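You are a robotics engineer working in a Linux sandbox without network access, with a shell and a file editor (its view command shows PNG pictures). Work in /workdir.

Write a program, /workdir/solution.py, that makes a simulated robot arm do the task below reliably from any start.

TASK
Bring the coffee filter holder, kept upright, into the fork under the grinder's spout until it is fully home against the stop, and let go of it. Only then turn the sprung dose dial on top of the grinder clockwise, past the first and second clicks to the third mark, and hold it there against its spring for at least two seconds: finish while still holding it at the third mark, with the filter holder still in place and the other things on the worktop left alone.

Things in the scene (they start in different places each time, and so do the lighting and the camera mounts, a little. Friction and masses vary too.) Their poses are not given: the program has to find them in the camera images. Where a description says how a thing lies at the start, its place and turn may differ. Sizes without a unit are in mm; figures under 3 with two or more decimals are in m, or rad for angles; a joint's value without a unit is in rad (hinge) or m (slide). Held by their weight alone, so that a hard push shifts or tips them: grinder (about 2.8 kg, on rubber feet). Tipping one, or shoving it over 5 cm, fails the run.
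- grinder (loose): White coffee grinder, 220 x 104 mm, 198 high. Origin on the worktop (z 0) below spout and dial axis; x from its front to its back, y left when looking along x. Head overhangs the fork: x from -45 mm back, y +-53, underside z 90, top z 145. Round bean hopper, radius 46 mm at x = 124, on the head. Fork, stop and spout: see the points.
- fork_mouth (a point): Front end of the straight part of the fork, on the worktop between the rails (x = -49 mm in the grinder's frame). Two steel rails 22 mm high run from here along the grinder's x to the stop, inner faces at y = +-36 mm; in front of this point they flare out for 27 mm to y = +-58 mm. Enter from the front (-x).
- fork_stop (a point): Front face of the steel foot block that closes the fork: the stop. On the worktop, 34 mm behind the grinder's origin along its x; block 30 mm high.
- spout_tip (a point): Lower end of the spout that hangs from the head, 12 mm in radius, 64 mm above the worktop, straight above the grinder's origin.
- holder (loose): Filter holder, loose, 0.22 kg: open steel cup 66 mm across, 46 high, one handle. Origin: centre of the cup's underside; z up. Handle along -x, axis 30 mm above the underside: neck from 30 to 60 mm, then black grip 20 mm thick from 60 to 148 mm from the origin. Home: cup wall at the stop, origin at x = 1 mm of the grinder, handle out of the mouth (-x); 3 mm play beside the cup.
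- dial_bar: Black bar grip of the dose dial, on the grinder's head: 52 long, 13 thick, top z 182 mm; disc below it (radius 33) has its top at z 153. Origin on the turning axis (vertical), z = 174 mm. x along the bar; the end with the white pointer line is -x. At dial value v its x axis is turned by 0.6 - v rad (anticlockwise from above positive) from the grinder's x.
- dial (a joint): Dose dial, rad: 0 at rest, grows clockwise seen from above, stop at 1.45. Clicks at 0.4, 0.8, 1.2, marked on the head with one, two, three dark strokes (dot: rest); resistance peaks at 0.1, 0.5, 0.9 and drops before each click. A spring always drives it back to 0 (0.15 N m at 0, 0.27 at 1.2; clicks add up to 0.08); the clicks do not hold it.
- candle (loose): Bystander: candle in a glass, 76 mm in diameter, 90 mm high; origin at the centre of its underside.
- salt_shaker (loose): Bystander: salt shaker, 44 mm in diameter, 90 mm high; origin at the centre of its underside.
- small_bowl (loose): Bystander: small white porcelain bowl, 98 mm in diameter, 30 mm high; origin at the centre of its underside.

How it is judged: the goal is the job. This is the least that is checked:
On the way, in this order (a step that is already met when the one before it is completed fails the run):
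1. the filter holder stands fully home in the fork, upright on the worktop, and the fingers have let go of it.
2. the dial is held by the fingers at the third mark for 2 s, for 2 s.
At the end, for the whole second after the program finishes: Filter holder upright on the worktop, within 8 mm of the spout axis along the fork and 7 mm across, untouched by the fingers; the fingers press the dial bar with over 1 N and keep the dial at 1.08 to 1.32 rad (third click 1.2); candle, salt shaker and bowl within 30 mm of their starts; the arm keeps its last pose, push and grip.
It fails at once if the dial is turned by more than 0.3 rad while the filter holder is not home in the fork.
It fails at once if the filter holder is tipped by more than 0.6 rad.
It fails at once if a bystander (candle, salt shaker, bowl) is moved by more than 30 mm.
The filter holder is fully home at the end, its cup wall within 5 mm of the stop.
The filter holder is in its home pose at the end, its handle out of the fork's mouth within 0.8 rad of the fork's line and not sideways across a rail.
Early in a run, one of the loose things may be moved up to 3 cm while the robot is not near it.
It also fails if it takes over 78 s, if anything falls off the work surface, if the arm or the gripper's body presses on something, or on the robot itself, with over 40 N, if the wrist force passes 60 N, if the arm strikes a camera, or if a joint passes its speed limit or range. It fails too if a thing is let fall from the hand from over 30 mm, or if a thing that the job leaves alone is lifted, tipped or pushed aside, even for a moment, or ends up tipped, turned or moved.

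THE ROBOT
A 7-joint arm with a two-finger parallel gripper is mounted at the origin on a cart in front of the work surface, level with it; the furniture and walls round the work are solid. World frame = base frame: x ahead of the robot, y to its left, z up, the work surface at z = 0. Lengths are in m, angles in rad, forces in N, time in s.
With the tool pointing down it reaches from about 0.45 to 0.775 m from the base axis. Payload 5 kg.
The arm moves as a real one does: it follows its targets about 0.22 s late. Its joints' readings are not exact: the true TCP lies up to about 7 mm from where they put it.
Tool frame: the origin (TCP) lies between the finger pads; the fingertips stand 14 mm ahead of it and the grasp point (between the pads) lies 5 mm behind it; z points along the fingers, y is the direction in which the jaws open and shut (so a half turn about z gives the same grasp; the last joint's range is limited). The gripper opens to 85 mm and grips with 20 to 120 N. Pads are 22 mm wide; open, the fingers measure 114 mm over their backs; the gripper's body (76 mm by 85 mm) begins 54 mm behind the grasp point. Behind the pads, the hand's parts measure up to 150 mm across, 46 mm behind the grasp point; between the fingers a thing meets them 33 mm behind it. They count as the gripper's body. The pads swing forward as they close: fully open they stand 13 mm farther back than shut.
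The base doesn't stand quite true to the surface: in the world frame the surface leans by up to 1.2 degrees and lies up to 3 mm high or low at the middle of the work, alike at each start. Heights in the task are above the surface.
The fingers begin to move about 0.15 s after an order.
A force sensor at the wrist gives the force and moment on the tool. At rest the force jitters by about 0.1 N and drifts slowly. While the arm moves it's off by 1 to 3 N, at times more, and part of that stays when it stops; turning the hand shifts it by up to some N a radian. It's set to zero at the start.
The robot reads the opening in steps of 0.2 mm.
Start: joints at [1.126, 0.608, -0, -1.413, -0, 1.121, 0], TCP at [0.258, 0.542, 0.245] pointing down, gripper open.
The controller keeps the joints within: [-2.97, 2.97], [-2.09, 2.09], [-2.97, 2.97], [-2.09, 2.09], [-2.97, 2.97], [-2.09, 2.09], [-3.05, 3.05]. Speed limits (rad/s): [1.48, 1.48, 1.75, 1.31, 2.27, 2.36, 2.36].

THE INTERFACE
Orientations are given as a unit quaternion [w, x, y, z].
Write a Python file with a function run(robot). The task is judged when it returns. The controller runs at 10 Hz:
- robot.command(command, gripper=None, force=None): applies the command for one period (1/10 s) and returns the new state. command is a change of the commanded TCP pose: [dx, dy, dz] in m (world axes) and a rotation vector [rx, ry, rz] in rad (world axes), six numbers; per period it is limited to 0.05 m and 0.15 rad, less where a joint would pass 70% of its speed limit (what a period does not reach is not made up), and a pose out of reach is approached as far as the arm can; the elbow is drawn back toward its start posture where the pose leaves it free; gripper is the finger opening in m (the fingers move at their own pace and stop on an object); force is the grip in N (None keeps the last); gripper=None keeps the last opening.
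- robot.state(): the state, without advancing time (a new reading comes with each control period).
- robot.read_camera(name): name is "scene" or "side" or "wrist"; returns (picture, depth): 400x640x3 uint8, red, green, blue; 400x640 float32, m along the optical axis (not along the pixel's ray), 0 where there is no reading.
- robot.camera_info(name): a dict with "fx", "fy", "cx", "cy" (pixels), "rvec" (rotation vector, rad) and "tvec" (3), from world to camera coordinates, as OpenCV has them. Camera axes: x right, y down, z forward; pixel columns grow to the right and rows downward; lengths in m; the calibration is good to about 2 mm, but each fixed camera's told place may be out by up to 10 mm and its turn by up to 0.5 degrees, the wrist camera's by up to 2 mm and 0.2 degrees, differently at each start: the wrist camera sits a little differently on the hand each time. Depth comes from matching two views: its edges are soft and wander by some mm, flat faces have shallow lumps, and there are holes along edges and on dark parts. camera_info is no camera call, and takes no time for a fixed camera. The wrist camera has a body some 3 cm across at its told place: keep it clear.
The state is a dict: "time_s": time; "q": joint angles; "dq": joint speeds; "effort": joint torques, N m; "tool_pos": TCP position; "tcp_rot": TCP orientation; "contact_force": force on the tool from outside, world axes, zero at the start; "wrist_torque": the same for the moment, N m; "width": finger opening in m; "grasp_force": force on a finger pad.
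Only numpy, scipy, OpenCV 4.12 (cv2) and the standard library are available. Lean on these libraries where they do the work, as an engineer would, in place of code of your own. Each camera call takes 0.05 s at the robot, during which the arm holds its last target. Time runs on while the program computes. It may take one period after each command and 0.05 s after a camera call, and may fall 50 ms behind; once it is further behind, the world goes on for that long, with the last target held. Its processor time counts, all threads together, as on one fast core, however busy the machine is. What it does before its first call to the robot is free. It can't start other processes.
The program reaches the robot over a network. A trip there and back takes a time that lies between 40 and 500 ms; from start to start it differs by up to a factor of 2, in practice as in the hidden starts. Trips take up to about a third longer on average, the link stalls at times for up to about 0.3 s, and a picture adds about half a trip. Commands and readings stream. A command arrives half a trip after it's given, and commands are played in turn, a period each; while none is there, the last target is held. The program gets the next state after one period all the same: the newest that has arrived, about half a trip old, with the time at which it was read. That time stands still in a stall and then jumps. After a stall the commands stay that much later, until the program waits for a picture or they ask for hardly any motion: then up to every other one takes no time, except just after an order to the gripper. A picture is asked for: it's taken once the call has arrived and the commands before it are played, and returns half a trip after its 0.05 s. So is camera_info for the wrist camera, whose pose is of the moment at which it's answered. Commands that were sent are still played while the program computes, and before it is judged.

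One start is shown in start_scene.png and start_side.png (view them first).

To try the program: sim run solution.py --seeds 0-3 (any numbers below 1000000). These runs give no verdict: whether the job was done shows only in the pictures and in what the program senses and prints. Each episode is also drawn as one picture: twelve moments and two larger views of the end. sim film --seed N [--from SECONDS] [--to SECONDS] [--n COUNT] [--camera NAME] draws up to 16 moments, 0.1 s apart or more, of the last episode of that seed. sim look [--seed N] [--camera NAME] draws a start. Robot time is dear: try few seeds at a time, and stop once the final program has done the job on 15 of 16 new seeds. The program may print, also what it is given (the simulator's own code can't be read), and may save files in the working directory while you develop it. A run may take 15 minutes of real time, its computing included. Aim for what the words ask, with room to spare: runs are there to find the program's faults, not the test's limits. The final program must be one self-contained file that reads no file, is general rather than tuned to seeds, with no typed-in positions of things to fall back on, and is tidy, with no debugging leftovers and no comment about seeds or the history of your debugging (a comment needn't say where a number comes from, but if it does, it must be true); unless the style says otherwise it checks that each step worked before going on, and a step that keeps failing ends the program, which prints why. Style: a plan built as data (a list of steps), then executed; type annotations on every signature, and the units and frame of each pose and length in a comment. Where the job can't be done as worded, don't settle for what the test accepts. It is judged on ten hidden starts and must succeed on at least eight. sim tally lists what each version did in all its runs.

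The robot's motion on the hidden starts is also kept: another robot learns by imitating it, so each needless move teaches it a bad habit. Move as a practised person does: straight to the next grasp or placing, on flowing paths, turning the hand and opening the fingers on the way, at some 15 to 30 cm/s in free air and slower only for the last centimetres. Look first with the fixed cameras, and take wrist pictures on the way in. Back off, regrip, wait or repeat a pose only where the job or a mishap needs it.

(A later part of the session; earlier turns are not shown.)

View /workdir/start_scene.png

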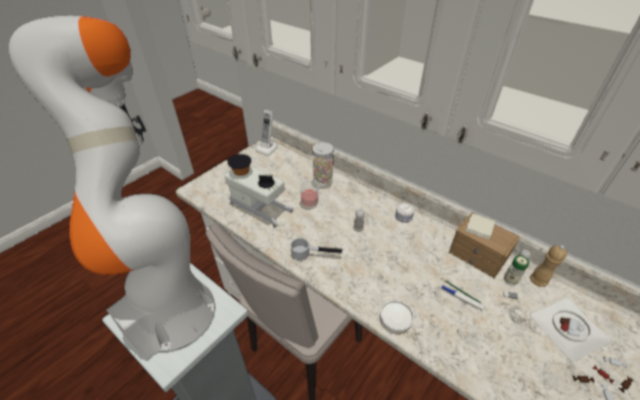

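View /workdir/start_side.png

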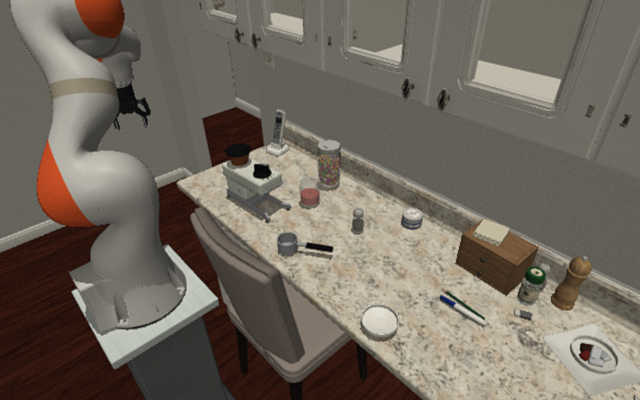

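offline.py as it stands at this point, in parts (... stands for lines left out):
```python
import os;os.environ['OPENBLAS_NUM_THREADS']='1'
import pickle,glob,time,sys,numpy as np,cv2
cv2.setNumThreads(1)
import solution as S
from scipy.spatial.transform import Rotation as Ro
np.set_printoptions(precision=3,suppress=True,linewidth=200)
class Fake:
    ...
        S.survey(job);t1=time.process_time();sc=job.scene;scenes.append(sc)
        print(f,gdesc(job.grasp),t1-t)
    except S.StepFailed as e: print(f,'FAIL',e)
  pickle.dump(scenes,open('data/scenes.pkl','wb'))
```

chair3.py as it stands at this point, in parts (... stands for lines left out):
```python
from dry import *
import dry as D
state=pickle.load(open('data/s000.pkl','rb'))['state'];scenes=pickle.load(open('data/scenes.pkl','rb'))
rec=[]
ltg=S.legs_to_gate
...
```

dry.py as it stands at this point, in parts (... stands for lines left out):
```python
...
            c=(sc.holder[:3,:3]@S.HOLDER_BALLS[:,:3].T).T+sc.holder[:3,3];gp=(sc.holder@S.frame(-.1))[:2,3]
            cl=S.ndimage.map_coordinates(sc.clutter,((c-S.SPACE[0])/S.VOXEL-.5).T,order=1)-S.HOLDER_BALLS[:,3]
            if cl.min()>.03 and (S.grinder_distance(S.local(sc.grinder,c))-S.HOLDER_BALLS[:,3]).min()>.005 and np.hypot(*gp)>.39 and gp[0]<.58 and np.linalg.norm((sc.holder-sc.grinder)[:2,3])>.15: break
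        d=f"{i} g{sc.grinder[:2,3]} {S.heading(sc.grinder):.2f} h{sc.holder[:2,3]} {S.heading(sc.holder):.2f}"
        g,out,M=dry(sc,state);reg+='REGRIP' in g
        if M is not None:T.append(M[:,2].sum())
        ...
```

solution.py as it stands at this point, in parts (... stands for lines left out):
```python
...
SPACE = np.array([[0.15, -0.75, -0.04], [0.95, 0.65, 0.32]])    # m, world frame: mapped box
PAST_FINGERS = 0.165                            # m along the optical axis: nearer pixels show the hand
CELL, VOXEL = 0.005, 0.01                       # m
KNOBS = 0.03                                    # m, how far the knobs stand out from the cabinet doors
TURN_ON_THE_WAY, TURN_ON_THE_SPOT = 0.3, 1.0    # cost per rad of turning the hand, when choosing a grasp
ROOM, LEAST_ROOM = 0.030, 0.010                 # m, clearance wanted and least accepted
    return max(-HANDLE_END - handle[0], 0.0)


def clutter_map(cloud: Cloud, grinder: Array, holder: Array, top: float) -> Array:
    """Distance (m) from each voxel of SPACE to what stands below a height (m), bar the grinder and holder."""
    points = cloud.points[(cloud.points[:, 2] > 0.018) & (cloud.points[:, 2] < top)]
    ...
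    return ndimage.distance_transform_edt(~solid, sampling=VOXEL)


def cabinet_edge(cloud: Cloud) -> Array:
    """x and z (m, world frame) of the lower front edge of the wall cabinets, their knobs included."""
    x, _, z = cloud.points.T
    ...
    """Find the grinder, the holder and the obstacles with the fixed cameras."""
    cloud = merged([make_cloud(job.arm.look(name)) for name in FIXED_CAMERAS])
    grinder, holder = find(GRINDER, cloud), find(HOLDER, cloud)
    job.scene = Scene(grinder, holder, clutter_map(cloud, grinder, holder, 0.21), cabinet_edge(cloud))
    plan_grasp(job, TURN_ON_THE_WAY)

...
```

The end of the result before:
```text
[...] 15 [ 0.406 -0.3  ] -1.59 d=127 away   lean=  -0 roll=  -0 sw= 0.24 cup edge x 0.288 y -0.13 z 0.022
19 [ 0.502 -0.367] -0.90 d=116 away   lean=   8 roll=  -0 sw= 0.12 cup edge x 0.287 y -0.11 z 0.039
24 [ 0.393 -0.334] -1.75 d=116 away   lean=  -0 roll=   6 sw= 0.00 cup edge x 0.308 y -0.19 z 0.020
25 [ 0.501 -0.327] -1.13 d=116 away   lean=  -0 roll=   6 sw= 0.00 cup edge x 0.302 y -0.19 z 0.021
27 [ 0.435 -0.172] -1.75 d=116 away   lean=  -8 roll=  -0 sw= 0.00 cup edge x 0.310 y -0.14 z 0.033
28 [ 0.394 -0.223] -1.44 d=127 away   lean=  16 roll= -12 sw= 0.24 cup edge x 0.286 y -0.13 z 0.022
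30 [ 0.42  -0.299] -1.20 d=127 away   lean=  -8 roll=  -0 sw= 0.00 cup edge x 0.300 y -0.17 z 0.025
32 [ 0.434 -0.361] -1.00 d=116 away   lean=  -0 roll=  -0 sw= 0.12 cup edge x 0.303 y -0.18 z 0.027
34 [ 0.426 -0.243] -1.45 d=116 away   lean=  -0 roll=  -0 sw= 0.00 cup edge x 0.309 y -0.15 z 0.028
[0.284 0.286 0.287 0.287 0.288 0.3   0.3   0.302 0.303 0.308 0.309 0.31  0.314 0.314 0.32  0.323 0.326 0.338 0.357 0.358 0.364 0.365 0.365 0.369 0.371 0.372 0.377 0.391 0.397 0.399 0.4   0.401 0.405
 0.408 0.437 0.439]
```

```bash
cd /workdir && cp solution.py v_before_chair.py && cp data/scenes.pkl data/scenes_before.pkl && python3 - <<'E'
s=open('solution.py').read()
old=s[s.index('def clutter_map('):s.index('def cabinet_edge(')]
new='''def clutter_map(cloud: Cloud, grinder: Array, holder: Array, top: float, hidden: float = 0.0) -> Array:
    """Distance (m) from each voxel of SPACE to what stands below a height (m), bar the grinder and holder.

    Things are taken to reach on by a hidden depth (m) wherever no bare worktop is seen beside them.
    """
    edges = [np.arange(low, high + VOXEL / 2, VOXEL) for low, high in SPACE.T]
    points = cloud.points[(cloud.points[:, 2] > 0.018) & (cloud.points[:, 2] < top)]
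    points = points[(grinder_distance(local(grinder, points)) > 0.03)
                    & (holder_distance(local(holder, points)) > 0.03)]
    count, _ = np.histogramdd(points, edges)
    solid = (count > 0) & (ndimage.uniform_filter(count, 3) * 27 > 20)      # drops stray edge pixels
    solid = np.maximum.accumulate(solid[..., ::-1], axis=2)[..., ::-1]      # fills down to the worktop
    if hidden:
        bare, _ = np.histogramdd(cloud.points[np.abs(cloud.points[:, 2]) < 0.01, :2], edges[:2])
        unseen = np.broadcast_to(bare[..., None] == 0, solid.shape)
        solid = ndimage.binary_dilation(solid, np.ones((3, 3, 1)), round(hidden / VOXEL), unseen)
    return ndimage.distance_transform_edt(~solid, sampling=VOXEL)


'''
s=s.replace(old,new)
s=s.replace("clutter_map(cloud, grinder, holder, 0.21), cabinet_edge","clutter_map(cloud, grinder, holder, 0.21, FAR_SIDE), cabinet_edge")
s=s.replace('''KNOBS = 0.03 ''','''FAR_SIDE = 0.03                                 # m, how far a thing may reach beyond what the fixed cameras see of it
KNOBS = 0.03 ''')
open('solution.py','w').write(s)
E
diff v_before_chair.py solution.py; awk 'length>120' solution.py
python3 - <<'E'
import sys;sys.path.insert(0,'/workdir')
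import subprocess
src=open('/workdir/offline.py').read()
open('/workdir/offline_old.py','w').write(src.replace('import solution as S','import solution as S\nS.FAR_SIDE=0').replace('data/scenes.pkl','data/scenes_before.pkl'))
E
python3 offline_old.py > o_old.txt; python3 offline.py > o_new.txt; paste <(cut -c1-70 o_old.txt) <(cut -c15-70 o_new.txt)
```

```bash
cd /workdir && cat > chair4.py <<'E'
"""true clearance from the chair (as the wrist camera saw it) along dry-run paths"""
from dry import *
from scipy.spatial import cKDTree
from scipy.interpolate import RegularGridInterpolator as RGI
ys=np.array([-.31,-.25,-.2,-.15,-.1,-.05,0,.05,.1,.14]);zs=np.array([0,.04,.08,.1,.12,.135])
X=np.array([[.297,.294,.286,.283,.268,.24],[.3,.293,.285,.279,.268,.24],[.293,.286,.278,.273,.262,.24],[.285,.278,.272,.267,.257,.24],[.282,.275,.268,.263,.252,.24],[.287,.281,.272,.267,.257,.24],[.293,.286,.28,.274,.262,.24],[.3,.293,.286,.28,.268,.24],[.304,.298,.29,.285,.272,.24],[.304,.298,.29,.285,.272,.24]])
Y,Z=np.meshgrid(np.arange(-.31,.14,.003),np.arange(0,.135,.003));f=RGI((ys,zs),X)(np.stack([Y,Z],-1))
tree=cKDTree(np.column_stack([f.ravel(),Y.ravel(),Z.ravel()]))
state=pickle.load(open('data/s000.pkl','rb'))['state']
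room=S.Scene.room;rt=S.route;rec=[]
def spy(scene,start,goal,balls,*a):
    P=rt(scene,start,goal,balls,*a);c=P[:,None,:3]+balls[:,:3]@np.swapaxes(S.tool_axes(P),-1,-2)
    d=(tree.query(c)[0]-balls[:,3]).min(1);rec.append((d.min(),d[0],d[-1],P[:,2].max() if len(balls)>15 else 0));return P
S.route=spy
scenes=pickle.load(open(sys.argv[1],'rb'));rng=np.random.default_rng(1);R=[];T=[];reg=0;fail=0;H=[]
for i in range(36+int(sys.argv[2])):
    sc=copy.copy(scenes[i%36]);ref=pickle.load(open('data/scenes_before.pkl','rb')) if i==0 else ref
    while i>=36:
        sc.grinder=S.frame(rng.uniform(.41,.525),rng.uniform(-.02,.29),0,rng.uniform(1.3,1.8))
        sc.holder=S.frame(rng.uniform(.385,.53),rng.uniform(-.44,-.07),0,rng.uniform(-np.pi,np.pi))
        c=(sc.holder[:3,:3]@S.HOLDER_BALLS[:,:3].T).T+sc.holder[:3,3];gp=(sc.holder@S.frame(-.1))[:2,3]
        cl=S.ndimage.map_coordinates(ref[i%36].clutter,((c-S.SPACE[0])/S.VOXEL-.5).T,order=1)-S.HOLDER_BALLS[:,3]
        if cl.min()>.03 and (tree.query(c)[0]-S.HOLDER_BALLS[:,3]).min()>.005 and (S.grinder_distance(S.local(sc.grinder,c))-S.HOLDER_BALLS[:,3]).min()>.005 and np.hypot(*gp)>.39 and gp[0]<.58 and np.linalg.norm((sc.holder-sc.grinder)[:2,3])>.15: break
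    d=f"{i} g{sc.grinder[:2,3]} {S.heading(sc.grinder):.2f} h{sc.holder[:2,3]} {S.heading(sc.holder):.2f}"
    rec.clear();g,out,M=dry(sc,state);reg+='REGRIP' in g
    if M is None: fail+=1;print(d,g,out[-1]);continue
    r=min(rec);R.append(r[0]);T.append(M[:,2].sum());H.append(max(x[3] for x in rec))
    if sys.argv[3:] and (r[0]<.018 or M[:-1,0].min()<.005 or M[:,1].min()<-.02 or G[-1]<.0015): print(d,g,'chair',np.array(r[:3])*1e3,' | '.join(out))
R=np.array(R);print('true chair clearance mm pct 0,1,5,10,25',np.percentile(R,[0,1,5,10,25])*1e3,'<10mm',(R<.01).mean().round(3),'regrips',reg,'fail',fail,'T',np.percentile(T,[5,50,95,100]),'carry height',np.percentile(H,[50,95,100]))
E
(python3 chair4.py data/scenes_before.pkl 400 > c_old.txt &  python3 chair4.py data/scenes.pkl 400 v > c_new.txt; wait); cat c_old.txt; echo; cat c_new.txt
```

```text
80a81
> FAR_SIDE = 0.03                                 # m, how far a thing may reach beyond what the fixed cameras see of it
384,385c385,390
< def clutter_map(cloud: Cloud, grinder: Array, holder: Array, top: float) -> Array:
<     """Distance (m) from each voxel of SPACE to what stands below a height (m), bar the grinder and holder."""
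---
> def clutter_map(cloud: Cloud, grinder: Array, holder: Array, top: float, hidden: float = 0.0) -> Array:
>     """Distance (m) from each voxel of SPACE to what stands below a height (m), bar the grinder and holder.
> 
>     Things are taken to reach on by a hidden depth (m) wherever no bare worktop is seen beside them.
>     """
>     edges = [np.arange(low, high + VOXEL / 2, VOXEL) for low, high in SPACE.T]
389c394
<     count, _ = np.histogramdd(points, [np.arange(low, high + VOXEL / 2, VOXEL) for low, high in SPACE.T])
---
>     count, _ = np.histogramdd(points, edges)
391a397,400
>     if hidden:
>         bare, _ = np.histogramdd(cloud.points[np.abs(cloud.points[:, 2]) < 0.01, :2], edges[:2])
>         unseen = np.broadcast_to(bare[..., None] == 0, solid.shape)
>         solid = ndimage.binary_dilation(solid, np.ones((3, 3, 1)), round(hidden / VOXEL), unseen)
765c774
<     job.scene = Scene(grinder, holder, clutter_map(cloud, grinder, holder, 0.21), cabinet_edge(cloud))
---
>     job.scene = Scene(grinder, holder, clutter_map(cloud, grinder, holder, 0.21, FAR_SIDE), cabinet_edge(cloud))
data/s000.pkl d=116 away   lean=  -0 roll=  -0 sw= 0.00 0.28758541	d=116 away   lean=  -0 roll=  -0 sw= 0.00 0.27340603
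data/s001.pkl d=116 away   lean=  -0 roll=  -0 sw= 0.00 0.266737339999	d=116 away   lean=  -0 roll=  -0 sw= 0.00 0.2690017
data/s002.pkl d=0 away   lean=  -0 roll=  -0 sw= 0.00 0.275316079	d=0 away   lean=  -0 roll=  -0 sw= 0.00 0.27757002
data/s003.pkl d=116 away   lean=  -0 roll=  -0 sw= 0.00 0.269501430000	d=116 away   lean=  -0 roll=  -0 sw= 0.00 0.269226038999
data/s004.pkl d=116 away   lean=  -0 roll=  -0 sw= 0.00 0.265588909999	d=116 away   lean=  -0 roll=  -0 sw= 0.00 0.270494060000
data/s005.pkl d=116 away   lean=  -0 roll=  -0 sw= 0.12 0.255978690000	d=0 away   lean=  -0 roll=  -0 sw= 0.00 0.28157761000000
data/s006.pkl d=116 away   lean=  -0 roll=  -0 sw= 0.00 0.255483090000	d=116 away   lean=  -0 roll=  -0 sw= 0.00 0.270678199999
data/s007.pkl d=127 toward lean=   8 roll=  12 sw= 0.00 0.258240889999	d=127 toward lean=   8 roll=  12 sw= 0.00 0.270865249999
data/s008.pkl d=94 toward lean=  16 roll=  -0 sw= 0.00 0.2651154299999	d=0 toward lean=  16 roll=  -0 sw= 0.00 0.28069964000000
data/s009.pkl d=105 away   lean=   8 roll=  -0 sw= 0.00 0.260327450000	d=94 away   lean=   8 roll=  -6 sw= 0.00 0.2791486400000
data/s010.pkl d=116 away   lean=  -0 roll=   6 sw= 0.00 0.264853710000	d=116 away   lean=  -0 roll=   6 sw= 0.00 0.28531423
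data/s011.pkl d=116 away   lean=  -0 roll=  -0 sw= 0.12 0.263375509999	d=116 away   lean=  -0 roll=  -0 sw= 0.12 0.278281670000
data/s012.pkl d=116 away   lean=  -0 roll=  -0 sw= 0.12 0.26124766	d=116 away   lean=  -0 roll=  -0 sw= 0.12 0.279707380000
data/s013.pkl d=116 away   lean=  -0 roll=   6 sw= 0.00 0.269112010000	d=116 away   lean=  -0 roll=   6 sw= 0.00 0.286793240000
data/s014.pkl d=116 away   lean=  -0 roll=  -6 sw= 0.00 0.269225739999	d=94 away   lean=   8 roll=  -6 sw= 0.00 0.2805960799999
data/s015.pkl d=127 away   lean=  -0 roll=  -0 sw= 0.24 0.264284728999	d=127 away   lean=  -0 roll=  -0 sw= 0.24 0.27429872
data/s016.pkl d=116 away   lean=  -0 roll=  -0 sw= 0.00 0.26754824	d=116 away   lean=  -0 roll=  -0 sw= 0.00 0.276453859000
data/s017.pkl d=105 toward lean=  24 roll=  -0 sw= 0.00 0.2673299	d=105 toward lean=  24 roll=  -0 sw= 0.00 0.281817570000
data/s018.pkl d=116 toward lean=  16 roll=  -0 sw= 0.00 0.269881630000	d=116 toward lean=  16 roll=  -0 sw= 0.00 0.284436310000
data/s019.pkl d=116 away   lean=   8 roll=  -0 sw= 0.12 0.268802450000	d=116 away   lean=   8 roll=  -0 sw= 0.12 0.281654550000
data/s020.pkl d=116 toward lean=  16 roll=  -0 sw= 0.00 0.264142290000	d=116 toward lean=  16 roll=  -0 sw= 0.00 0.273160769999
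data/s021.pkl d=116 toward lean=  16 roll=  -0 sw= 0.00 0.270867979999	d=116 toward lean=  16 roll=  -0 sw= 0.00 0.284769050000
data/s022.pkl d=94 toward lean=  16 roll=  -0 sw= 0.00 0.2752115499999	d=94 toward lean=  16 roll=  -0 sw= 0.00 0.2707254099999
data/s023.pkl d=116 toward lean=  16 roll=   6 sw= 0.00 0.276257740000	d=116 toward lean=  16 roll=   6 sw= 0.00 0.263641439999
data/s024.pkl d=116 away   lean=  -0 roll=   6 sw= 0.00 0.285383879999	d=116 away   lean=  -0 roll=  -0 sw= 0.12 0.265650550000
data/s025.pkl d=116 away   lean=  -0 roll=   6 sw= 0.00 0.277234839999	d=116 away   lean=  -0 roll=   6 sw= 0.00 0.267078149999
data/s026.pkl d=116 toward lean=  16 roll=  -0 sw= 0.00 0.261524499999	d=116 toward lean=  16 roll=  -0 sw= 0.00 0.267644950000
data/s027.pkl d=116 away   lean=  -8 roll=  -0 sw= 0.00 0.254298589999	d=116 away   lean=  -8 roll=  -0 sw= 0.00 0.261053039999
data/s028.pkl d=127 away   lean=  16 roll= -12 sw= 0.24 0.277051179000	d=127 away   lean=  16 roll= -12 sw= 0.24 0.264361619999
data/s029.pkl d=116 away   lean=  -0 roll=  -0 sw= 0.00 0.282399739999	d=116 away   lean=  -0 roll=  -0 sw= 0.00 0.265867498999
data/s030.pkl d=127 away   lean=  -8 roll=  -0 sw= 0.00 0.276316559999	d=0 away   lean=  -0 roll=  -0 sw= 0.00 0.28015639999999
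data/s031.pkl d=116 toward lean=  16 roll=   6 sw= 0.00 0.275023670000	d=116 toward lean=  16 roll=   6 sw= 0.00 0.274773369999
data/s032.pkl d=116 away   lean=  -0 roll=  -0 sw= 0.12 0.272183039999	d=0 toward lean=  24 roll=  -0 sw= 0.00 0.27737408999999
data/s033.pkl d=116 away   lean=  -0 roll=  -0 sw= 0.00 0.268469849999	d=116 away   lean=  -0 roll=  -0 sw= 0.00 0.266358350000
data/s034.pkl d=116 away   lean=  -0 roll=  -0 sw= 0.00 0.273808830000	d=116 away   lean=  -0 roll=  -0 sw= 0.00 0.271038139999
data/s035.pkl d=116 away   lean=  -0 roll=  -0 sw= 0.00 0.266871760000	d=116 away   lean=  -0 roll=  -0 sw= 0.00 0.265169650000
```

```text
0 g[0.516 0.197] 1.55 h[ 0.404 -0.24 ] -1.89 d=116 away   lean=  -0 roll=  -0 sw= 0.00 FAIL sight_dial the handle is not to be seen in the fork's mouth
1 g[0.487 0.089] 1.72 h[ 0.492 -0.367] -1.05 d=116 away   lean=  -0 roll=  -0 sw= 0.00 FAIL sight_dial the handle is not to be seen in the fork's mouth
2 g[0.466 0.014] 1.32 h[ 0.462 -0.16 ] -1.61 d=0 away   lean=  -0 roll=  -0 sw= 0.00 REGRIP FAIL sight_dial the handle is not to be seen in the fork's mouth
3 g[0.49  0.135] 1.40 h[ 0.491 -0.355] -1.68 d=116 away   lean=  -0 roll=  -0 sw= 0.00 FAIL sight_dial the handle is not to be seen in the fork's mouth
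4 g[0.468 0.064] 1.39 h[ 0.41  -0.298] -2.43 d=116 away   lean=  -0 roll=  -0 sw= 0.00 FAIL sight_dial the handle is not to be seen in the fork's mouth
5 g[0.453 0.244] 1.41 h[ 0.437 -0.315] -1.02 d=116 away   lean=  -0 roll=  -0 sw= 0.12 FAIL sight_dial the handle is not to be seen in the fork's mouth
6 g[0.48  0.123] 1.49 h[ 0.408 -0.302] -2.88 d=116 away   lean=  -0 roll=  -0 sw= 0.00 FAIL sight_dial the handle is not to be seen in the fork's mouth
7 g[0.42 0.16] 1.42 h[ 0.514 -0.227] -0.05 d=127 toward lean=   8 roll=  12 sw= 0.00 FAIL sight_dial the handle is not to be seen in the fork's mouth
8 g[0.434 0.18 ] 1.63 h[ 0.454 -0.279] 0.35 d=94 toward lean=  16 roll=  -0 sw= 0.00 FAIL sight_dial the handle is not to be seen in the fork's mouth
9 g[0.469 0.141] 1.64 h[ 0.435 -0.372] -0.99 d=105 away   lean=   8 roll=  -0 sw= 0.00 FAIL sight_dial the handle is not to be seen in the fork's mouth
10 g[0.464 0.139] 1.33 h[ 0.397 -0.298] 2.12 d=116 away   lean=  -0 roll=   6 sw= 0.00 FAIL sight_dial the handle is not to be seen in the fork's mouth
11 g[0.451 0.045] 1.35 h[ 0.394 -0.254] 2.76 d=116 away   lean=  -0 roll=  -0 sw= 0.12 FAIL sight_dial the handle is not to be seen in the fork's mouth
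12 g[0.456 0.158] 1.36 h[ 0.509 -0.239] -0.84 d=116 away   lean=  -0 roll=  -0 sw= 0.12 FAIL sight_dial the handle is not to be seen in the fork's mouth
13 g[0.439 0.193] 1.42 h[ 0.451 -0.126] -1.90 d=116 away   lean=  -0 roll=   6 sw= 0.00 FAIL sight_dial the handle is not to be seen in the fork's mouth
14 g[0.494 0.005] 1.69 h[ 0.446 -0.372] -0.82 d=116 away   lean=  -0 roll=  -6 sw= 0.00 FAIL sight_dial the handle is not to be seen in the fork's mouth
15 g[0.442 0.141] 1.36 h[ 0.406 -0.3  ] -1.59 d=127 away   lean=  -0 roll=  -0 sw= 0.24 FAIL sight_dial the handle is not to be seen in the fork's mouth
16 g[0.506 0.187] 1.47 h[ 0.432 -0.221] 2.13 d=116 away   lean=  -0 roll=  -0 sw= 0.00 FAIL sight_dial the handle is not to be seen in the fork's mouth
17 g[0.444 0.109] 1.46 h[ 0.478 -0.184] 1.50 d=105 toward lean=  24 roll=  -0 sw= 0.00 FAIL sight_dial the handle is not to be seen in the fork's mouth
18 g[0.513 0.178] 1.36 h[ 0.398 -0.225] 1.53 d=116 toward lean=  16 roll=  -0 sw= 0.00 FAIL sight_dial the handle is not to be seen in the fork's mouth
19 g[0.468 0.281] 1.38 h[ 0.502 -0.367] -0.90 d=116 away   lean=   8 roll=  -0 sw= 0.12 FAIL sight_dial the handle is not to be seen in the fork's mouth
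20 g[0.438 0.218] 1.54 h[ 0.523 -0.232] 1.56 d=116 toward lean=  16 roll=  -0 sw= 0.00 FAIL sight_dial the handle is not to be seen in the fork's mouth
21 g[0.482 0.069] 1.38 h[ 0.433 -0.091] 1.66 d=116 toward lean=  16 roll=  -0 sw= 0.00 FAIL sight_dial the handle is not to be seen in the fork's mouth
22 g[0.501 0.088] 1.60 h[ 0.424 -0.074] 1.82 d=94 toward lean=  16 roll=  -0 sw= 0.00 FAIL sight_dial the handle is not to be seen in the fork's mouth
23 g[0.432 0.072] 1.39 h[ 0.522 -0.227] 1.76 d=116 toward lean=  16 roll=   6 sw= 0.00 FAIL sight_dial the handle is not to be seen in the fork's mouth
24 g[0.421 0.055] 1.55 h[ 0.393 -0.334] -1.75 d=116 away   lean=  -0 roll=   6 sw= 0.00 FAIL sight_dial the handle is not to be seen in the fork's mouth
25 g[0.43  0.036] 1.46 h[ 0.501 -0.327] -1.13 d=116 away   lean=  -0 roll=   6 sw= 0.00 FAIL sight_dial the handle is not to be seen in the fork's mouth
26 g[ 0.464 -0.011] 1.64 h[ 0.526 -0.27 ] 0.60 d=116 toward lean=  16 roll=  -0 sw= 0.00 FAIL sight_dial the handle is not to be seen in the fork's mouth
27 g[0.491 0.059] 1.44 h[ 0.435 -0.172] -1.75 d=116 away   lean=  -8 roll=  -0 sw= 0.00 FAIL sight_dial the handle is not to be seen in the fork's mouth
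28 g[0.464 0.106] 1.35 h[ 0.394 -0.223] -1.44 d=127 away   lean=  16 roll= -12 sw= 0.24 FAIL sight_dial the handle is not to be seen in the fork's mouth
29 g[0.503 0.068] 1.43 h[ 0.47  -0.151] 2.09 d=116 away   lean=  -0 roll=  -0 sw= 0.00 FAIL sight_dial the handle is not to be seen in the fork's mouth
30 g[0.46  0.118] 1.60 h[ 0.42  -0.299] -1.20 d=127 away   lean=  -8 roll=  -0 sw= 0.00 FAIL sight_dial the handle is not to be seen in the fork's mouth
31 g[0.411 0.105] 1.51 h[ 0.479 -0.131] 1.66 d=116 toward lean=  16 roll=   6 sw= 0.00 FAIL sight_dial the handle is not to be seen in the fork's mouth
32 g[0.429 0.109] 1.47 h[ 0.434 -0.361] -1.00 d=116 away   lean=  -0 roll=  -0 sw= 0.12 FAIL sight_dial the handle is not to be seen in the fork's mouth
33 g[0.465 0.217] 1.44 h[ 0.416 -0.238] 3.03 d=116 away   lean=  -0 roll=  -0 sw= 0.00 FAIL sight_dial the handle is not to be seen in the fork's mouth
34 g[0.504 0.16 ] 1.59 h[ 0.426 -0.243] -1.45 d=116 away   lean=  -0 roll=  -0 sw= 0.00 FAIL sight_dial the handle is not to be seen in the fork's mouth
35 g[0.45  0.025] 1.74 h[ 0.516 -0.432] -1.75 d=116 away   lean=  -0 roll=  -0 sw= 0.00 FAIL sight_dial the handle is not to be seen in the fork's mouth
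36 g[0.469 0.275] 1.37 h[ 0.523 -0.325] -0.48 d=116 toward lean=  16 roll=   6 sw= 0.00 FAIL sight_dial the handle is not to be seen in the fork's mouth
37 g[0.448 0.224] 1.45 h[ 0.451 -0.39 ] -0.61 d=127 toward lean=   8 roll=   6 sw= 0.00 FAIL sight_dial the handle is not to be seen in the fork's mouth
38 g[0.433 0.061] 1.68 h[ 0.426 -0.26 ] 3.02 d=116 away   lean=  -0 roll=  -0 sw= 0.00 FAIL sight_dial the handle is not to be seen in the fork's mouth
39 g[0.521 0.205] 1.57 h[ 0.425 -0.381] 2.95 d=116 away   lean=  -0 roll=  -0 sw= 0.00 FAIL sight_dial the handle is not to be seen in the fork's mouth
40 g[0.415 0.144] 1.53 h[ 0.394 -0.203] 2.22 d=116 away   lean=  -0 roll=   6 sw= 0.00 FAIL sight_dial the handle is not to be seen in the fork's mouth
41 g[0.478 0.061] 1.72 h[ 0.459 -0.251] 1.59 d=116 toward lean=  16 roll=  -0 sw= 0.00 FAIL sight_dial the handle is not to be seen in the fork's mouth
42 g[0.427 0.234] 1.64 h[ 0.499 -0.369] 1.90 d=94 toward lean=  24 roll=  -0 sw= 0.00 FAIL sight_dial the handle is not to be seen in the fork's mouth
43 g[0.435 0.178] 1.70 h[ 0.525 -0.384] -0.11 d=116 toward lean=  16 roll=  -0 sw= 0.00 FAIL sight_dial the handle is not to be seen in the fork's mouth
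44 g[0.513 0.111] 1.59 h[ 0.389 -0.191] 2.63 d=116 away   lean=  -0 roll=  -0 sw= 0.00 FAIL sight_dial the handle is not to be seen in the fork's mouth
45 g[0.505 0.255] 1.63 h[ 0.421 -0.156] -1.81 d=116 away   lean=  -0 roll=  -0 sw= 0.00 FAIL sight_dial the handle is not to be seen in the fork's mouth
46 g[ 0.506 -0.001] 1.71 h[ 0.409 -0.301] -1.15 d=116 away   lean=  -0 roll=  -6 sw= 0.00 FAIL sight_dial the handle is not to be seen in the fork's mouth
47 g[0.422 0.176] 1.49 h[ 0.49  -0.198] -0.43 d=127 away   lean=  -8 roll=  12 sw= 0.00 FAIL sight_dial the handle is not to be seen in the fork's mouth
48 g[0.51  0.176] 1.71 h[ 0.435 -0.239] -1.91 d=116 away   lean=  -0 roll=  -0 sw= 0.00 FAIL sight_dial the handle is not to be seen in the fork's mouth
49 g[0.525 0.055] 1.43 h[ 0.396 -0.345] 1.65 d=116 toward lean=  16 roll=  -0 sw= 0.00 FAIL sight_dial the handle is not to be seen in the fork's mouth
50 g[0.477 0.24 ] 1.66 h[ 0.438 -0.274] -0.83 d=127 away   lean=  -8 roll=  -6 sw= 0.00 FAIL sight_dial the handle is not to be seen in the fork's mouth
51 g[0.423 0.043] 1.44 h[ 0.431 -0.324] 0.48 d=105 toward lean=  24 roll=  -0 sw= 0.00 FAIL sight_dial the handle is not to be seen in the fork's mouth
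52 g[0.489 0.135] 1.34 h[ 0.456 -0.361] -2.31 d=116 away   lean=  -0 roll=  -0 sw= 0.00 FAIL sight_dial the handle is not to be seen in the fork's mouth
53 g[0.468 0.223] 1.45 h[ 0.496 -0.246] -2.21 d=0 away   lean=  -0 roll=  -0 sw= 0.00 REGRIP FAIL sight_dial the handle is not to be seen in the fork's mouth
54 g[0.482 0.195] 1.56 h[ 0.43  -0.294] 2.77 d=116 away   lean=  -0 roll=  -0 sw= 0.00 FAIL sight_dial the handle is not to be seen in the fork's mouth
55 g[0.454 0.136] 1.31 h[ 0.457 -0.081] -1.35 d=0 away   lean=  -0 roll=  -0 sw= 0.00 REGRIP FAIL sight_dial the handle is not to be seen in the fork's mouth
56 g[0.496 0.117] 1.40 h[ 0.516 -0.434] -1.23 d=116 away   lean=  -0 roll=  -0 sw= 0.00 FAIL sight_dial the handle is not to be seen in the fork's mouth
57 g[0.525 0.061] 1.72 h[ 0.473 -0.142] 0.82 d=116 toward lean=  16 roll=  -0 sw=-0.12 FAIL sight_dial the handle is not to be seen in the fork's mouth
58 g[0.425 0.049] 1.58 h[ 0.441 -0.147] 0.66 d=116 toward lean=  16 roll=  12 sw= 0.00 FAIL sight_dial the handle is not to be seen in the fork's mouth
59 g[0.509 0.207] 1.60 h[ 0.427 -0.15 ] -1.56 d=116 away   lean=  -0 roll=  -6 sw= 0.00 FAIL sight_dial the handle is not to be seen in the fork's mouth
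60 g[0.419 0.278] 1.57 h[ 0.497 -0.244] 0.70 d=116 toward lean=  16 roll=   6 sw= 0.00 FAIL sight_dial the handle is not to be seen in the fork's mouth
61 g[0.414 0.038] 1.64 h[ 0.468 -0.381] 2.84 d=105 away   lean=   8 roll=  -0 sw= 0.00 FAIL sight_dial the handle is not to be seen in the fork's mouth
62 g[0.428 0.138] 1.37 h[ 0.489 -0.338] -2.30 d=116 away   lean=  -0 roll=  12 sw= 0.00 FAIL sight_dial the handle is not to be seen in the fork's mouth
63 g[0.415 0.034] 1.40 h[ 0.463 -0.273] 2.87 d=116 away   lean=  -0 roll=   6 sw= 0.00 FAIL sight_dial the handle is not to be seen in the fork's mouth
64 g[0.424 0.092] 1.35 h[ 0.472 -0.344] -1.48 d=116 away   lean=  -0 roll=  12 sw= 0.00 FAIL sight_dial the handle is not to be seen in the fork's mouth
65 g[0.517 0.173] 1.36 h[ 0.401 -0.268] -2.56 d=116 away   lean=  -0 roll=  -0 sw= 0.00 FAIL sight_dial the handle is not to be seen in the fork's mouth
66 g[0.442 0.151] 1.58 h[ 0.457 -0.283] 0.48 d=94 toward lean=  24 roll=   6 sw= 0.00 FAIL sight_dial the handle is not to be seen in the fork's mouth
67 g[0.521 0.122] 1.72 h[ 0.393 -0.297] 0.38 d=0 toward lean=  16 roll=  -0 sw= 0.00 REGRIP FAIL sight_dial the handle is not to be seen in the fork's mouth
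68 g[0.481 0.058] 1.50 h[ 0.522 -0.2  ] 0.53 d=116 toward lean=  16 roll=  -0 sw= 0.00 FAIL sight_dial the handle is not to be seen in the fork's mouth
69 g[ 0.452 -0.002] 1.62 h[ 0.392 -0.415] -2.64 d=116 away   lean=  -0 roll=  -0 sw= 0.00 FAIL sight_dial the handle is not to be seen in the fork's mouth
70 g[0.441 0.159] 1.70 h[ 0.424 -0.335] 2.04 d=116 away   lean=  -0 roll=  -0 sw= 0.00 FAIL sight_dial the handle is not to be seen in the fork's mouth
71 g[0.496 0.019] 1.70 h[ 0.506 -0.374] 0.80 d=116 toward lean=  16 roll=  -0 sw= 0.00 FAIL sight_dial the handle is not to be seen in the fork's mouth
72 g[0.435 0.221] 1.44 h[ 0.517 -0.249] -1.23 d=116 away   lean=  -0 roll=   6 sw= 0.00 FAIL sight_dial the handle is not to be seen in the fork's mouth
73 g[0.43 0.13] 1.49 h[ 0.475 -0.256] -2.91 d=116 away   lean=  -0 roll=   6 sw= 0.00 FAIL sight_dial the handle is not to be seen in the fork's mouth
74 g[0.428 0.117] 1.52 h[ 0.477 -0.299] 1.10 d=116 toward lean=  16 roll=   6 sw= 0.00 FAIL sight_dial the handle is not to be seen in the fork's mouth
75 g[0.433 0.09 ] 1.57 h[ 0.447 -0.395] 2.93 d=127 away   lean=  -0 roll=  -0 sw= 0.00 FAIL sight_dial the handle is not to be seen in the fork's mouth
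76 g[0.433 0.128] 1.49 h[ 0.474 -0.347] -2.51 d=116 away   lean=  -0 roll=   6 sw= 0.00 FAIL sight_dial the handle is not to be seen in the fork's mouth
77 g[0.465 0.178] 1.49 h[ 0.528 -0.29 ] -1.26 d=116 away   lean=  -0 roll=  -0 sw= 0.00 FAIL sight_dial the handle is not to be seen in the fork's mouth
78 g[0.504 0.125] 1.44 h[ 0.427 -0.09 ] 2.90 d=116 away   lean=  -0 roll=  -0 sw= 0.00 FAIL sight_dial the handle is not to be seen in the fork's mouth
79 g[0.484 0.066] 1.66 h[ 0.416 -0.321] 0.26 d=94 toward lean=  16 roll=  12 sw= 0.00 FAIL sight_dial the handle is not to be seen in the fork's mouth
80 g[0.456 0.089] 1.79 h[ 0.41  -0.213] -2.90 d=116 away   lean=  -0 roll=  -0 sw= 0.00 FAIL sight_dial the handle is not to be seen in the fork's mouth
81 g[0.488 0.116] 1.51 h[ 0.488 -0.326] 0.08 d=116 toward lean=  16 roll=  -0 sw= 0.00 FAIL sight_dial the handle is not to be seen in the fork's mouth
82 g[0.464 0.228] 1.62 h[ 0.467 -0.118] -1.90 d=116 away   lean=  -0 roll=  -0 sw= 0.00 FAIL sight_dial the handle is not to be seen in the fork's mouth
83 g[0.422 0.102] 1.37 h[ 0.466 -0.228] -2.31 d=116 away   lean=  -0 roll=  12 sw= 0.00 FAIL sight_dial the handle is not to be seen in the fork's mouth
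84 g[0.492 0.153] 1.51 h[ 0.518 -0.123] -1.75 d=116 away   lean=  -0 roll=  -0 sw= 0.00 FAIL sight_dial the handle is not to be seen in the fork's mouth
85 g[0.429 0.264] 1.38 h[ 0.495 -0.324] -0.87 d=127 toward lean=   8 roll=   6 sw= 0.12 FAIL sight_dial the handle is not to be seen in the fork's mouth
86 g[0.443 0.278] 1.43 h[ 0.489 -0.083] 1.65 d=116 away   lean=  -0 roll=   6 sw= 0.00 FAIL sight_dial the handle is not to be seen in the fork's mouth
< truncated lines 88-789 >
..._dial the handle is not to be seen in the fork's mouth
352 g[ 0.422 -0.017] 1.52 h[ 0.47  -0.283] 0.09 d=94 away   lean=   8 roll=  -0 sw= 0.00 FAIL sight_dial the handle is not to be seen in the fork's mouth
353 g[0.416 0.007] 1.71 h[ 0.489 -0.382] 0.55 d=116 toward lean=  16 roll=  -0 sw= 0.00 FAIL sight_dial the handle is not to be seen in the fork's mouth
354 g[0.513 0.142] 1.60 h[ 0.483 -0.244] 2.38 d=116 away   lean=  -0 roll=  -0 sw= 0.00 FAIL sight_dial the handle is not to be seen in the fork's mouth
355 g[0.439 0.05 ] 1.35 h[ 0.449 -0.319] -0.00 d=0 toward lean=  24 roll=  -0 sw= 0.00 REGRIP FAIL sight_dial the handle is not to be seen in the fork's mouth
356 g[0.445 0.057] 1.60 h[ 0.411 -0.168] 1.74 d=116 toward lean=  16 roll=  -0 sw= 0.00 FAIL sight_dial the handle is not to be seen in the fork's mouth
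357 g[0.426 0.027] 1.76 h[ 0.389 -0.145] 1.55 d=0 toward lean=  16 roll=  -0 sw= 0.00 REGRIP FAIL sight_dial the handle is not to be seen in the fork's mouth
358 g[0.447 0.034] 1.31 h[ 0.419 -0.397] -3.10 d=116 away   lean=  -0 roll=   6 sw= 0.12 FAIL sight_dial the handle is not to be seen in the fork's mouth
359 g[0.459 0.111] 1.42 h[ 0.489 -0.235] -2.09 d=116 away   lean=  -0 roll=  -0 sw= 0.00 FAIL sight_dial the handle is not to be seen in the fork's mouth
360 g[0.519 0.017] 1.32 h[ 0.495 -0.282] 0.96 d=116 toward lean=  16 roll=  -0 sw= 0.00 FAIL sight_dial the handle is not to be seen in the fork's mouth
361 g[0.413 0.005] 1.44 h[ 0.433 -0.245] -1.14 d=127 away   lean=  -8 roll=  -0 sw= 0.24 FAIL sight_dial the handle is not to be seen in the fork's mouth
362 g[0.486 0.007] 1.56 h[ 0.495 -0.267] 1.43 d=116 toward lean=  16 roll=  -0 sw= 0.00 FAIL sight_dial the handle is not to be seen in the fork's mouth
363 g[0.486 0.014] 1.54 h[ 0.39  -0.406] 1.09 d=116 toward lean=  16 roll=  -0 sw= 0.00 FAIL sight_dial the handle is not to be seen in the fork's mouth
364 g[ 0.435 -0.004] 1.53 h[ 0.486 -0.336] -1.94 d=116 away   lean=  -0 roll=  -0 sw= 0.00 FAIL sight_dial the handle is not to be seen in the fork's mouth
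365 g[0.515 0.229] 1.71 h[ 0.52  -0.193] -0.39 d=116 away   lean=  -0 roll= -12 sw= 0.00 FAIL sight_dial the handle is not to be seen in the fork's mouth
366 g[0.418 0.204] 1.36 h[ 0.429 -0.336] 2.75 d=116 away   lean=  -0 roll=  12 sw= 0.12 FAIL sight_dial the handle is not to be seen in the fork's mouth
367 g[0.434 0.266] 1.38 h[ 0.443 -0.168] -1.88 d=116 away   lean=  -0 roll=   6 sw= 0.12 FAIL sight_dial the handle is not to be seen in the fork's mouth
368 g[ 0.506 -0.016] 1.44 h[ 0.516 -0.225] -2.08 d=94 away   lean=   8 roll=  -0 sw= 0.00 FAIL sight_dial the handle is not to be seen in the fork's mouth
369 g[0.415 0.262] 1.35 h[ 0.465 -0.285] 2.03 d=127 toward lean=  16 roll=  12 sw= 0.24 FAIL sight_dial the handle is not to be seen in the fork's mouth
370 g[0.465 0.067] 1.66 h[ 0.44  -0.283] 1.99 d=116 away   lean=  -0 roll=  -0 sw= 0.00 FAIL sight_dial the handle is not to be seen in the fork's mouth
371 g[0.451 0.144] 1.70 h[ 0.505 -0.187] 1.32 d=116 toward lean=  16 roll=  -0 sw= 0.00 FAIL sight_dial the handle is not to be seen in the fork's mouth
372 g[0.421 0.149] 1.60 h[ 0.405 -0.111] 1.10 d=0 toward lean=   6 roll=   5 sw= 0.00 REGRIP FAIL sight_dial the handle is not to be seen in the fork's mouth
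373 g[0.422 0.018] 1.35 h[ 0.406 -0.222] -2.53 d=105 away   lean=  -0 roll=   6 sw= 0.12 FAIL sight_dial the handle is not to be seen in the fork's mouth
374 g[0.457 0.069] 1.63 h[ 0.488 -0.204] 0.60 d=105 toward lean=  16 roll=  -0 sw= 0.00 FAIL sight_dial the handle is not to be seen in the fork's mouth
375 g[0.474 0.218] 1.55 h[ 0.416 -0.4  ] 0.63 d=116 toward lean=  16 roll=  -0 sw= 0.00 FAIL sight_dial the handle is not to be seen in the fork's mouth
376 g[0.503 0.202] 1.65 h[ 0.498 -0.41 ] 2.20 d=105 away   lean=  -0 roll=  -6 sw= 0.00 FAIL sight_dial the handle is not to be seen in the fork's mouth
377 g[0.414 0.153] 1.51 h[ 0.404 -0.228] -2.42 d=116 away   lean=  -0 roll=   6 sw= 0.00 FAIL sight_dial the handle is not to be seen in the fork's mouth
378 g[0.416 0.2  ] 1.75 h[ 0.449 -0.142] 2.85 d=116 away   lean=  -0 roll=  -0 sw= 0.00 FAIL sight_dial the handle is not to be seen in the fork's mouth
379 g[0.494 0.111] 1.77 h[ 0.421 -0.352] 1.07 d=127 toward lean=  16 roll=  -0 sw=-0.24 FAIL sight_dial the handle is not to be seen in the fork's mouth
380 g[ 0.421 -0.013] 1.69 h[ 0.513 -0.389] -0.99 d=116 away   lean=  -0 roll=  -0 sw= 0.00 FAIL sight_dial the handle is not to be seen in the fork's mouth
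381 g[0.412 0.11 ] 1.36 h[ 0.467 -0.189] 1.36 d=116 toward lean=  16 roll=  12 sw= 0.12 FAIL sight_dial the handle is not to be seen in the fork's mouth
382 g[0.431 0.233] 1.71 h[ 0.485 -0.435] -2.58 d=116 away   lean=  -0 roll=  -0 sw= 0.00 FAIL sight_dial the handle is not to be seen in the fork's mouth
383 g[0.414 0.015] 1.79 h[ 0.464 -0.398] -3.11 d=116 away   lean=  -0 roll=  -0 sw= 0.00 FAIL sight_dial the handle is not to be seen in the fork's mouth
384 g[0.423 0.252] 1.45 h[ 0.493 -0.093] -0.91 d=116 away   lean=  -8 roll=   6 sw= 0.00 FAIL sight_dial the handle is not to be seen in the fork's mouth
385 g[0.517 0.253] 1.36 h[ 0.404 -0.107] 2.12 d=116 away   lean=  -0 roll=  -0 sw= 0.00 FAIL sight_dial the handle is not to be seen in the fork's mouth
386 g[0.505 0.187] 1.78 h[ 0.446 -0.137] 1.72 d=116 toward lean=  16 roll=  -0 sw= 0.00 FAIL sight_dial the handle is not to be seen in the fork's mouth
387 g[0.46 0.07] 1.36 h[ 0.523 -0.137] 1.53 d=116 toward lean=  16 roll=  -0 sw= 0.00 FAIL sight_dial the handle is not to be seen in the fork's mouth
388 g[0.439 0.234] 1.40 h[ 0.477 -0.38 ] -0.30 d=94 toward lean=  24 roll=  12 sw= 0.00 FAIL sight_dial the handle is not to be seen in the fork's mouth
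389 g[0.455 0.205] 1.73 h[ 0.388 -0.292] 2.73 d=116 away   lean=  -0 roll=  -0 sw= 0.00 FAIL sight_dial the handle is not to be seen in the fork's mouth
390 g[0.517 0.254] 1.38 h[ 0.432 -0.097] 2.64 d=116 away   lean=  -0 roll=  -0 sw= 0.00 FAIL sight_dial the handle is not to be seen in the fork's mouth
391 g[0.521 0.197] 1.66 h[ 0.422 -0.177] -1.49 d=116 away   lean=  -0 roll=  -6 sw= 0.00 FAIL sight_dial the handle is not to be seen in the fork's mouth
392 g[0.507 0.168] 1.44 h[ 0.407 -0.394] -2.18 d=116 away   lean=  -0 roll=  -0 sw= 0.00 FAIL sight_dial the handle is not to be seen in the fork's mouth
393 g[0.515 0.094] 1.58 h[ 0.406 -0.108] 3.09 d=127 away   lean=  -0 roll=  -0 sw=-0.24 FAIL sight_dial the handle is not to be seen in the fork's mouth
394 g[0.469 0.274] 1.79 h[ 0.483 -0.387] 1.01 d=116 toward lean=  16 roll=  -0 sw= 0.00 FAIL sight_dial the handle is not to be seen in the fork's mouth
395 g[0.431 0.258] 1.75 h[ 0.411 -0.309] 1.15 d=116 toward lean=  16 roll=  -0 sw= 0.00 FAIL sight_dial the handle is not to be seen in the fork's mouth
396 g[0.438 0.241] 1.55 h[ 0.479 -0.272] 1.94 d=116 toward lean=  16 roll=  -0 sw= 0.00 FAIL sight_dial the handle is not to be seen in the fork's mouth
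397 g[0.501 0.229] 1.48 h[ 0.437 -0.35 ] 2.51 d=116 away   lean=  -0 roll=  -0 sw= 0.00 FAIL sight_dial the handle is not to be seen in the fork's mouth
398 g[0.424 0.09 ] 1.32 h[ 0.48  -0.085] 0.22 d=105 away   lean=  -0 roll=  12 sw= 0.00 FAIL sight_dial the handle is not to be seen in the fork's mouth
399 g[0.414 0.089] 1.63 h[ 0.408 -0.248] -1.02 d=0 away   lean=   8 roll=  -0 sw= 0.00 REGRIP FAIL sight_dial the handle is not to be seen in the fork's mouth
400 g[0.447 0.012] 1.79 h[ 0.471 -0.276] 0.55 d=94 toward lean=  16 roll=  -0 sw= 0.00 FAIL sight_dial the handle is not to be seen in the fork's mouth
401 g[0.462 0.225] 1.73 h[ 0.429 -0.096] -1.29 d=116 away   lean=  -0 roll=  -6 sw= 0.00 FAIL sight_dial the handle is not to be seen in the fork's mouth
402 g[0.483 0.272] 1.65 h[ 0.393 -0.21 ] 2.24 d=116 away   lean=  -0 roll=  -0 sw= 0.00 FAIL sight_dial the handle is not to be seen in the fork's mouth
403 g[0.43  0.176] 1.36 h[ 0.475 -0.207] 0.33 d=94 toward lean=  16 roll=  12 sw= 0.00 FAIL sight_dial the handle is not to be seen in the fork's mouth
404 g[0.459 0.125] 1.49 h[ 0.441 -0.311] -1.22 d=105 away   lean=  -0 roll=  -0 sw= 0.00 FAIL sight_dial the handle is not to be seen in the fork's mouth
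405 g[0.43  0.154] 1.60 h[ 0.464 -0.252] 1.95 d=116 toward lean=  16 roll=  -0 sw= 0.00 FAIL sight_dial the handle is not to be seen in the fork's mouth
406 g[ 0.458 -0.007] 1.52 h[ 0.4  -0.29] -1.89 d=116 away   lean=  -0 roll=  -0 sw= 0.00 FAIL sight_dial the handle is not to be seen in the fork's mouth
407 g[ 0.422 -0.   ] 1.56 h[ 0.385 -0.293] -2.76 d=105 away   lean=   8 roll=  -0 sw= 0.00 FAIL sight_dial the handle is not to be seen in the fork's mouth
408 g[0.489 0.181] 1.38 h[ 0.438 -0.172] -2.34 d=116 away   lean=  -0 roll=  -0 sw= 0.00 FAIL sight_dial the handle is not to be seen in the fork's mouth
409 g[0.503 0.185] 1.77 h[ 0.472 -0.424] -0.57 d=94 toward lean=  24 roll=  -0 sw= 0.00 FAIL sight_dial the handle is not to be seen in the fork's mouth
410 g[0.489 0.125] 1.49 h[ 0.421 -0.185] -2.16 d=116 away   lean=  -0 roll=  -0 sw= 0.00 FAIL sight_dial the handle is not to be seen in the fork's mouth
411 g[0.42  0.138] 1.63 h[ 0.409 -0.182] 1.00 d=0 toward lean=  16 roll=  -0 sw= 0.00 REGRIP FAIL sight_dial the handle is not to be seen in the fork's mouth
412 g[ 0.428 -0.016] 1.60 h[ 0.465 -0.165] 2.27 d=116 away   lean=  -0 roll=  -0 sw= 0.00 FAIL sight_dial the handle is not to be seen in the fork's mouth
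413 g[0.464 0.143] 1.59 h[ 0.433 -0.144] 1.65 d=116 toward lean=  16 roll=  -0 sw= 0.00 FAIL sight_dial the handle is not to be seen in the fork's mouth
414 g[0.476 0.053] 1.68 h[ 0.401 -0.437] -1.85 d=116 away   lean=  -0 roll=  -0 sw= 0.00 FAIL sight_dial the handle is not to be seen in the fork's mouth
415 g[0.468 0.244] 1.47 h[ 0.398 -0.075] 1.15 d=0 toward lean=  12 roll=  10 sw= 0.00 REGRIP FAIL sight_dial the handle is not to be seen in the fork's mouth
416 g[0.443 0.051] 1.38 h[ 0.401 -0.174] -2.41 d=116 away   lean=  -0 roll=   6 sw= 0.00 FAIL sight_dial the handle is not to be seen in the fork's mouth
417 g[0.488 0.105] 1.61 h[ 0.438 -0.397] -3.14 d=116 away   lean=  -0 roll=  -0 sw= 0.00 FAIL sight_dial the handle is not to be seen in the fork's mouth
418 g[0.506 0.236] 1.37 h[ 0.425 -0.271] 2.74 d=116 away   lean=  -0 roll=  -0 sw= 0.00 FAIL sight_dial the handle is not to be seen in the fork's mouth
419 g[0.431 0.164] 1.74 h[ 0.476 -0.415] -1.50 d=116 away   lean=  -0 roll=  -0 sw= 0.00 FAIL sight_dial the handle is not to be seen in the fork's mouth
420 g[0.487 0.098] 1.38 h[ 0.467 -0.124] 1.13 d=116 toward lean=  16 roll=  -0 sw= 0.00 FAIL sight_dial the handle is not to be seen in the fork's mouth
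421 g[0.44 0.04] 1.36 h[ 0.425 -0.221] 2.58 d=116 away   lean=  -0 roll=   6 sw= 0.00 FAIL sight_dial the handle is not to be seen in the fork's mouth
422 g[0.441 0.212] 1.77 h[ 0.438 -0.154] 3.09 d=116 away   lean=  -0 roll=  -0 sw= 0.00 FAIL sight_dial the handle is not to be seen in the fork's mouth
423 g[0.478 0.261] 1.63 h[ 0.517 -0.247] 0.79 d=116 toward lean=  16 roll=  -0 sw= 0.00 FAIL sight_dial the handle is not to be seen in the fork's mouth
424 g[0.505 0.108] 1.50 h[ 0.486 -0.418] -0.24 d=116 toward lean=  16 roll=  -0 sw= 0.00 FAIL sight_dial the handle is not to be seen in the fork's mouth
425 g[ 0.42  -0.005] 1.78 h[ 0.409 -0.269] -0.85 d=0 away   lean=   8 roll=  -0 sw= 0.00 REGRIP FAIL sight_dial the handle is not to be seen in the fork's mouth
426 g[0.441 0.139] 1.74 h[ 0.447 -0.207] 2.86 d=116 away   lean=  -0 roll=  -0 sw= 0.00 FAIL sight_dial the handle is not to be seen in the fork's mouth
427 g[0.449 0.27 ] 1.49 h[ 0.387 -0.202] 2.75 d=116 away   lean=  -0 roll=  -0 sw= 0.00 FAIL sight_dial the handle is not to be seen in the fork's mouth
428 g[0.437 0.259] 1.72 h[ 0.431 -0.15 ] -1.10 d=116 away   lean=  -0 roll= -12 sw= 0.12 FAIL sight_dial the handle is not to be seen in the fork's mouth
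429 g[0.482 0.135] 1.40 h[ 0.447 -0.292] -2.64 d=116 away   lean=  -0 roll=  -0 sw= 0.00 FAIL sight_dial the handle is not to be seen in the fork's mouth
430 g[0.511 0.072] 1.46 h[ 0.523 -0.293] -0.66 d=116 away   lean=  -0 roll=  -6 sw= 0.00 FAIL sight_dial the handle is not to be seen in the fork's mouth
431 g[0.507 0.087] 1.78 h[ 0.454 -0.3  ] -1.14 d=116 away   lean=  -0 roll=  -0 sw= 0.00 FAIL sight_dial the handle is not to be seen in the fork's mouth
432 g[0.513 0.278] 1.34 h[ 0.422 -0.133] 2.03 d=116 away   lean=  -0 roll=  -0 sw= 0.00 FAIL sight_dial the handle is not to be seen in the fork's mouth
433 g[0.472 0.072] 1.36 h[ 0.491 -0.22 ] -1.76 d=116 away   lean=  -0 roll=  -0 sw= 0.00 FAIL sight_dial the handle is not to be seen in the fork's mouth
434 g[0.472 0.102] 1.70 h[ 0.397 -0.369] -2.01 d=116 away   lean=  -0 roll=  -0 sw= 0.00 FAIL sight_dial the handle is not to be seen in the fork's mouth
435 g[0.465 0.082] 1.60 h[ 0.455 -0.313] 1.16 d=116 toward lean=  16 roll=  -0 sw= 0.00 FAIL sight_dial the handle is not to be seen in the fork's mouth
Traceback (most recent call last):
  File "/workdir/chair4.py", line 29, in <module>
    R=np.array(R);print('true chair clearance mm pct 0,1,5,10,25',np.percentile(R,[0,1,5,10,25])*1e3,'<10mm',(R<.01).mean().round(3),'regrips',reg,'fail',fail,'T',np.percentile(T,[5,50,95,100]),'carry height',np.percentile(H,[50,95,100]))
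                                                                  ~~~~~~~~~~~~~^^^^^^^^^^^^^^^^^
IndexError: index -1 is out of bounds for axis 0 with size 0
Traceback (most recent call last):
  File "/workdir/chair4.py", line 29, in <module>
    R=np.array(R);print('true chair clearance mm pct 0,1,5,10,25',np.percentile(R,[0,1,5,10,25])*1e3,'<10mm',(R<.01).mean().round(3),'regrips',reg,'fail',fail,'T',np.percentile(T,[5,50,95,100]),'carry height',np.percentile(H,[50,95,100]))
                                                                  ~~~~~~~~~~~~~^^^^^^^^^^^^^^^^^
IndexError: index -1 is out of bounds for axis 0 with size 0
```

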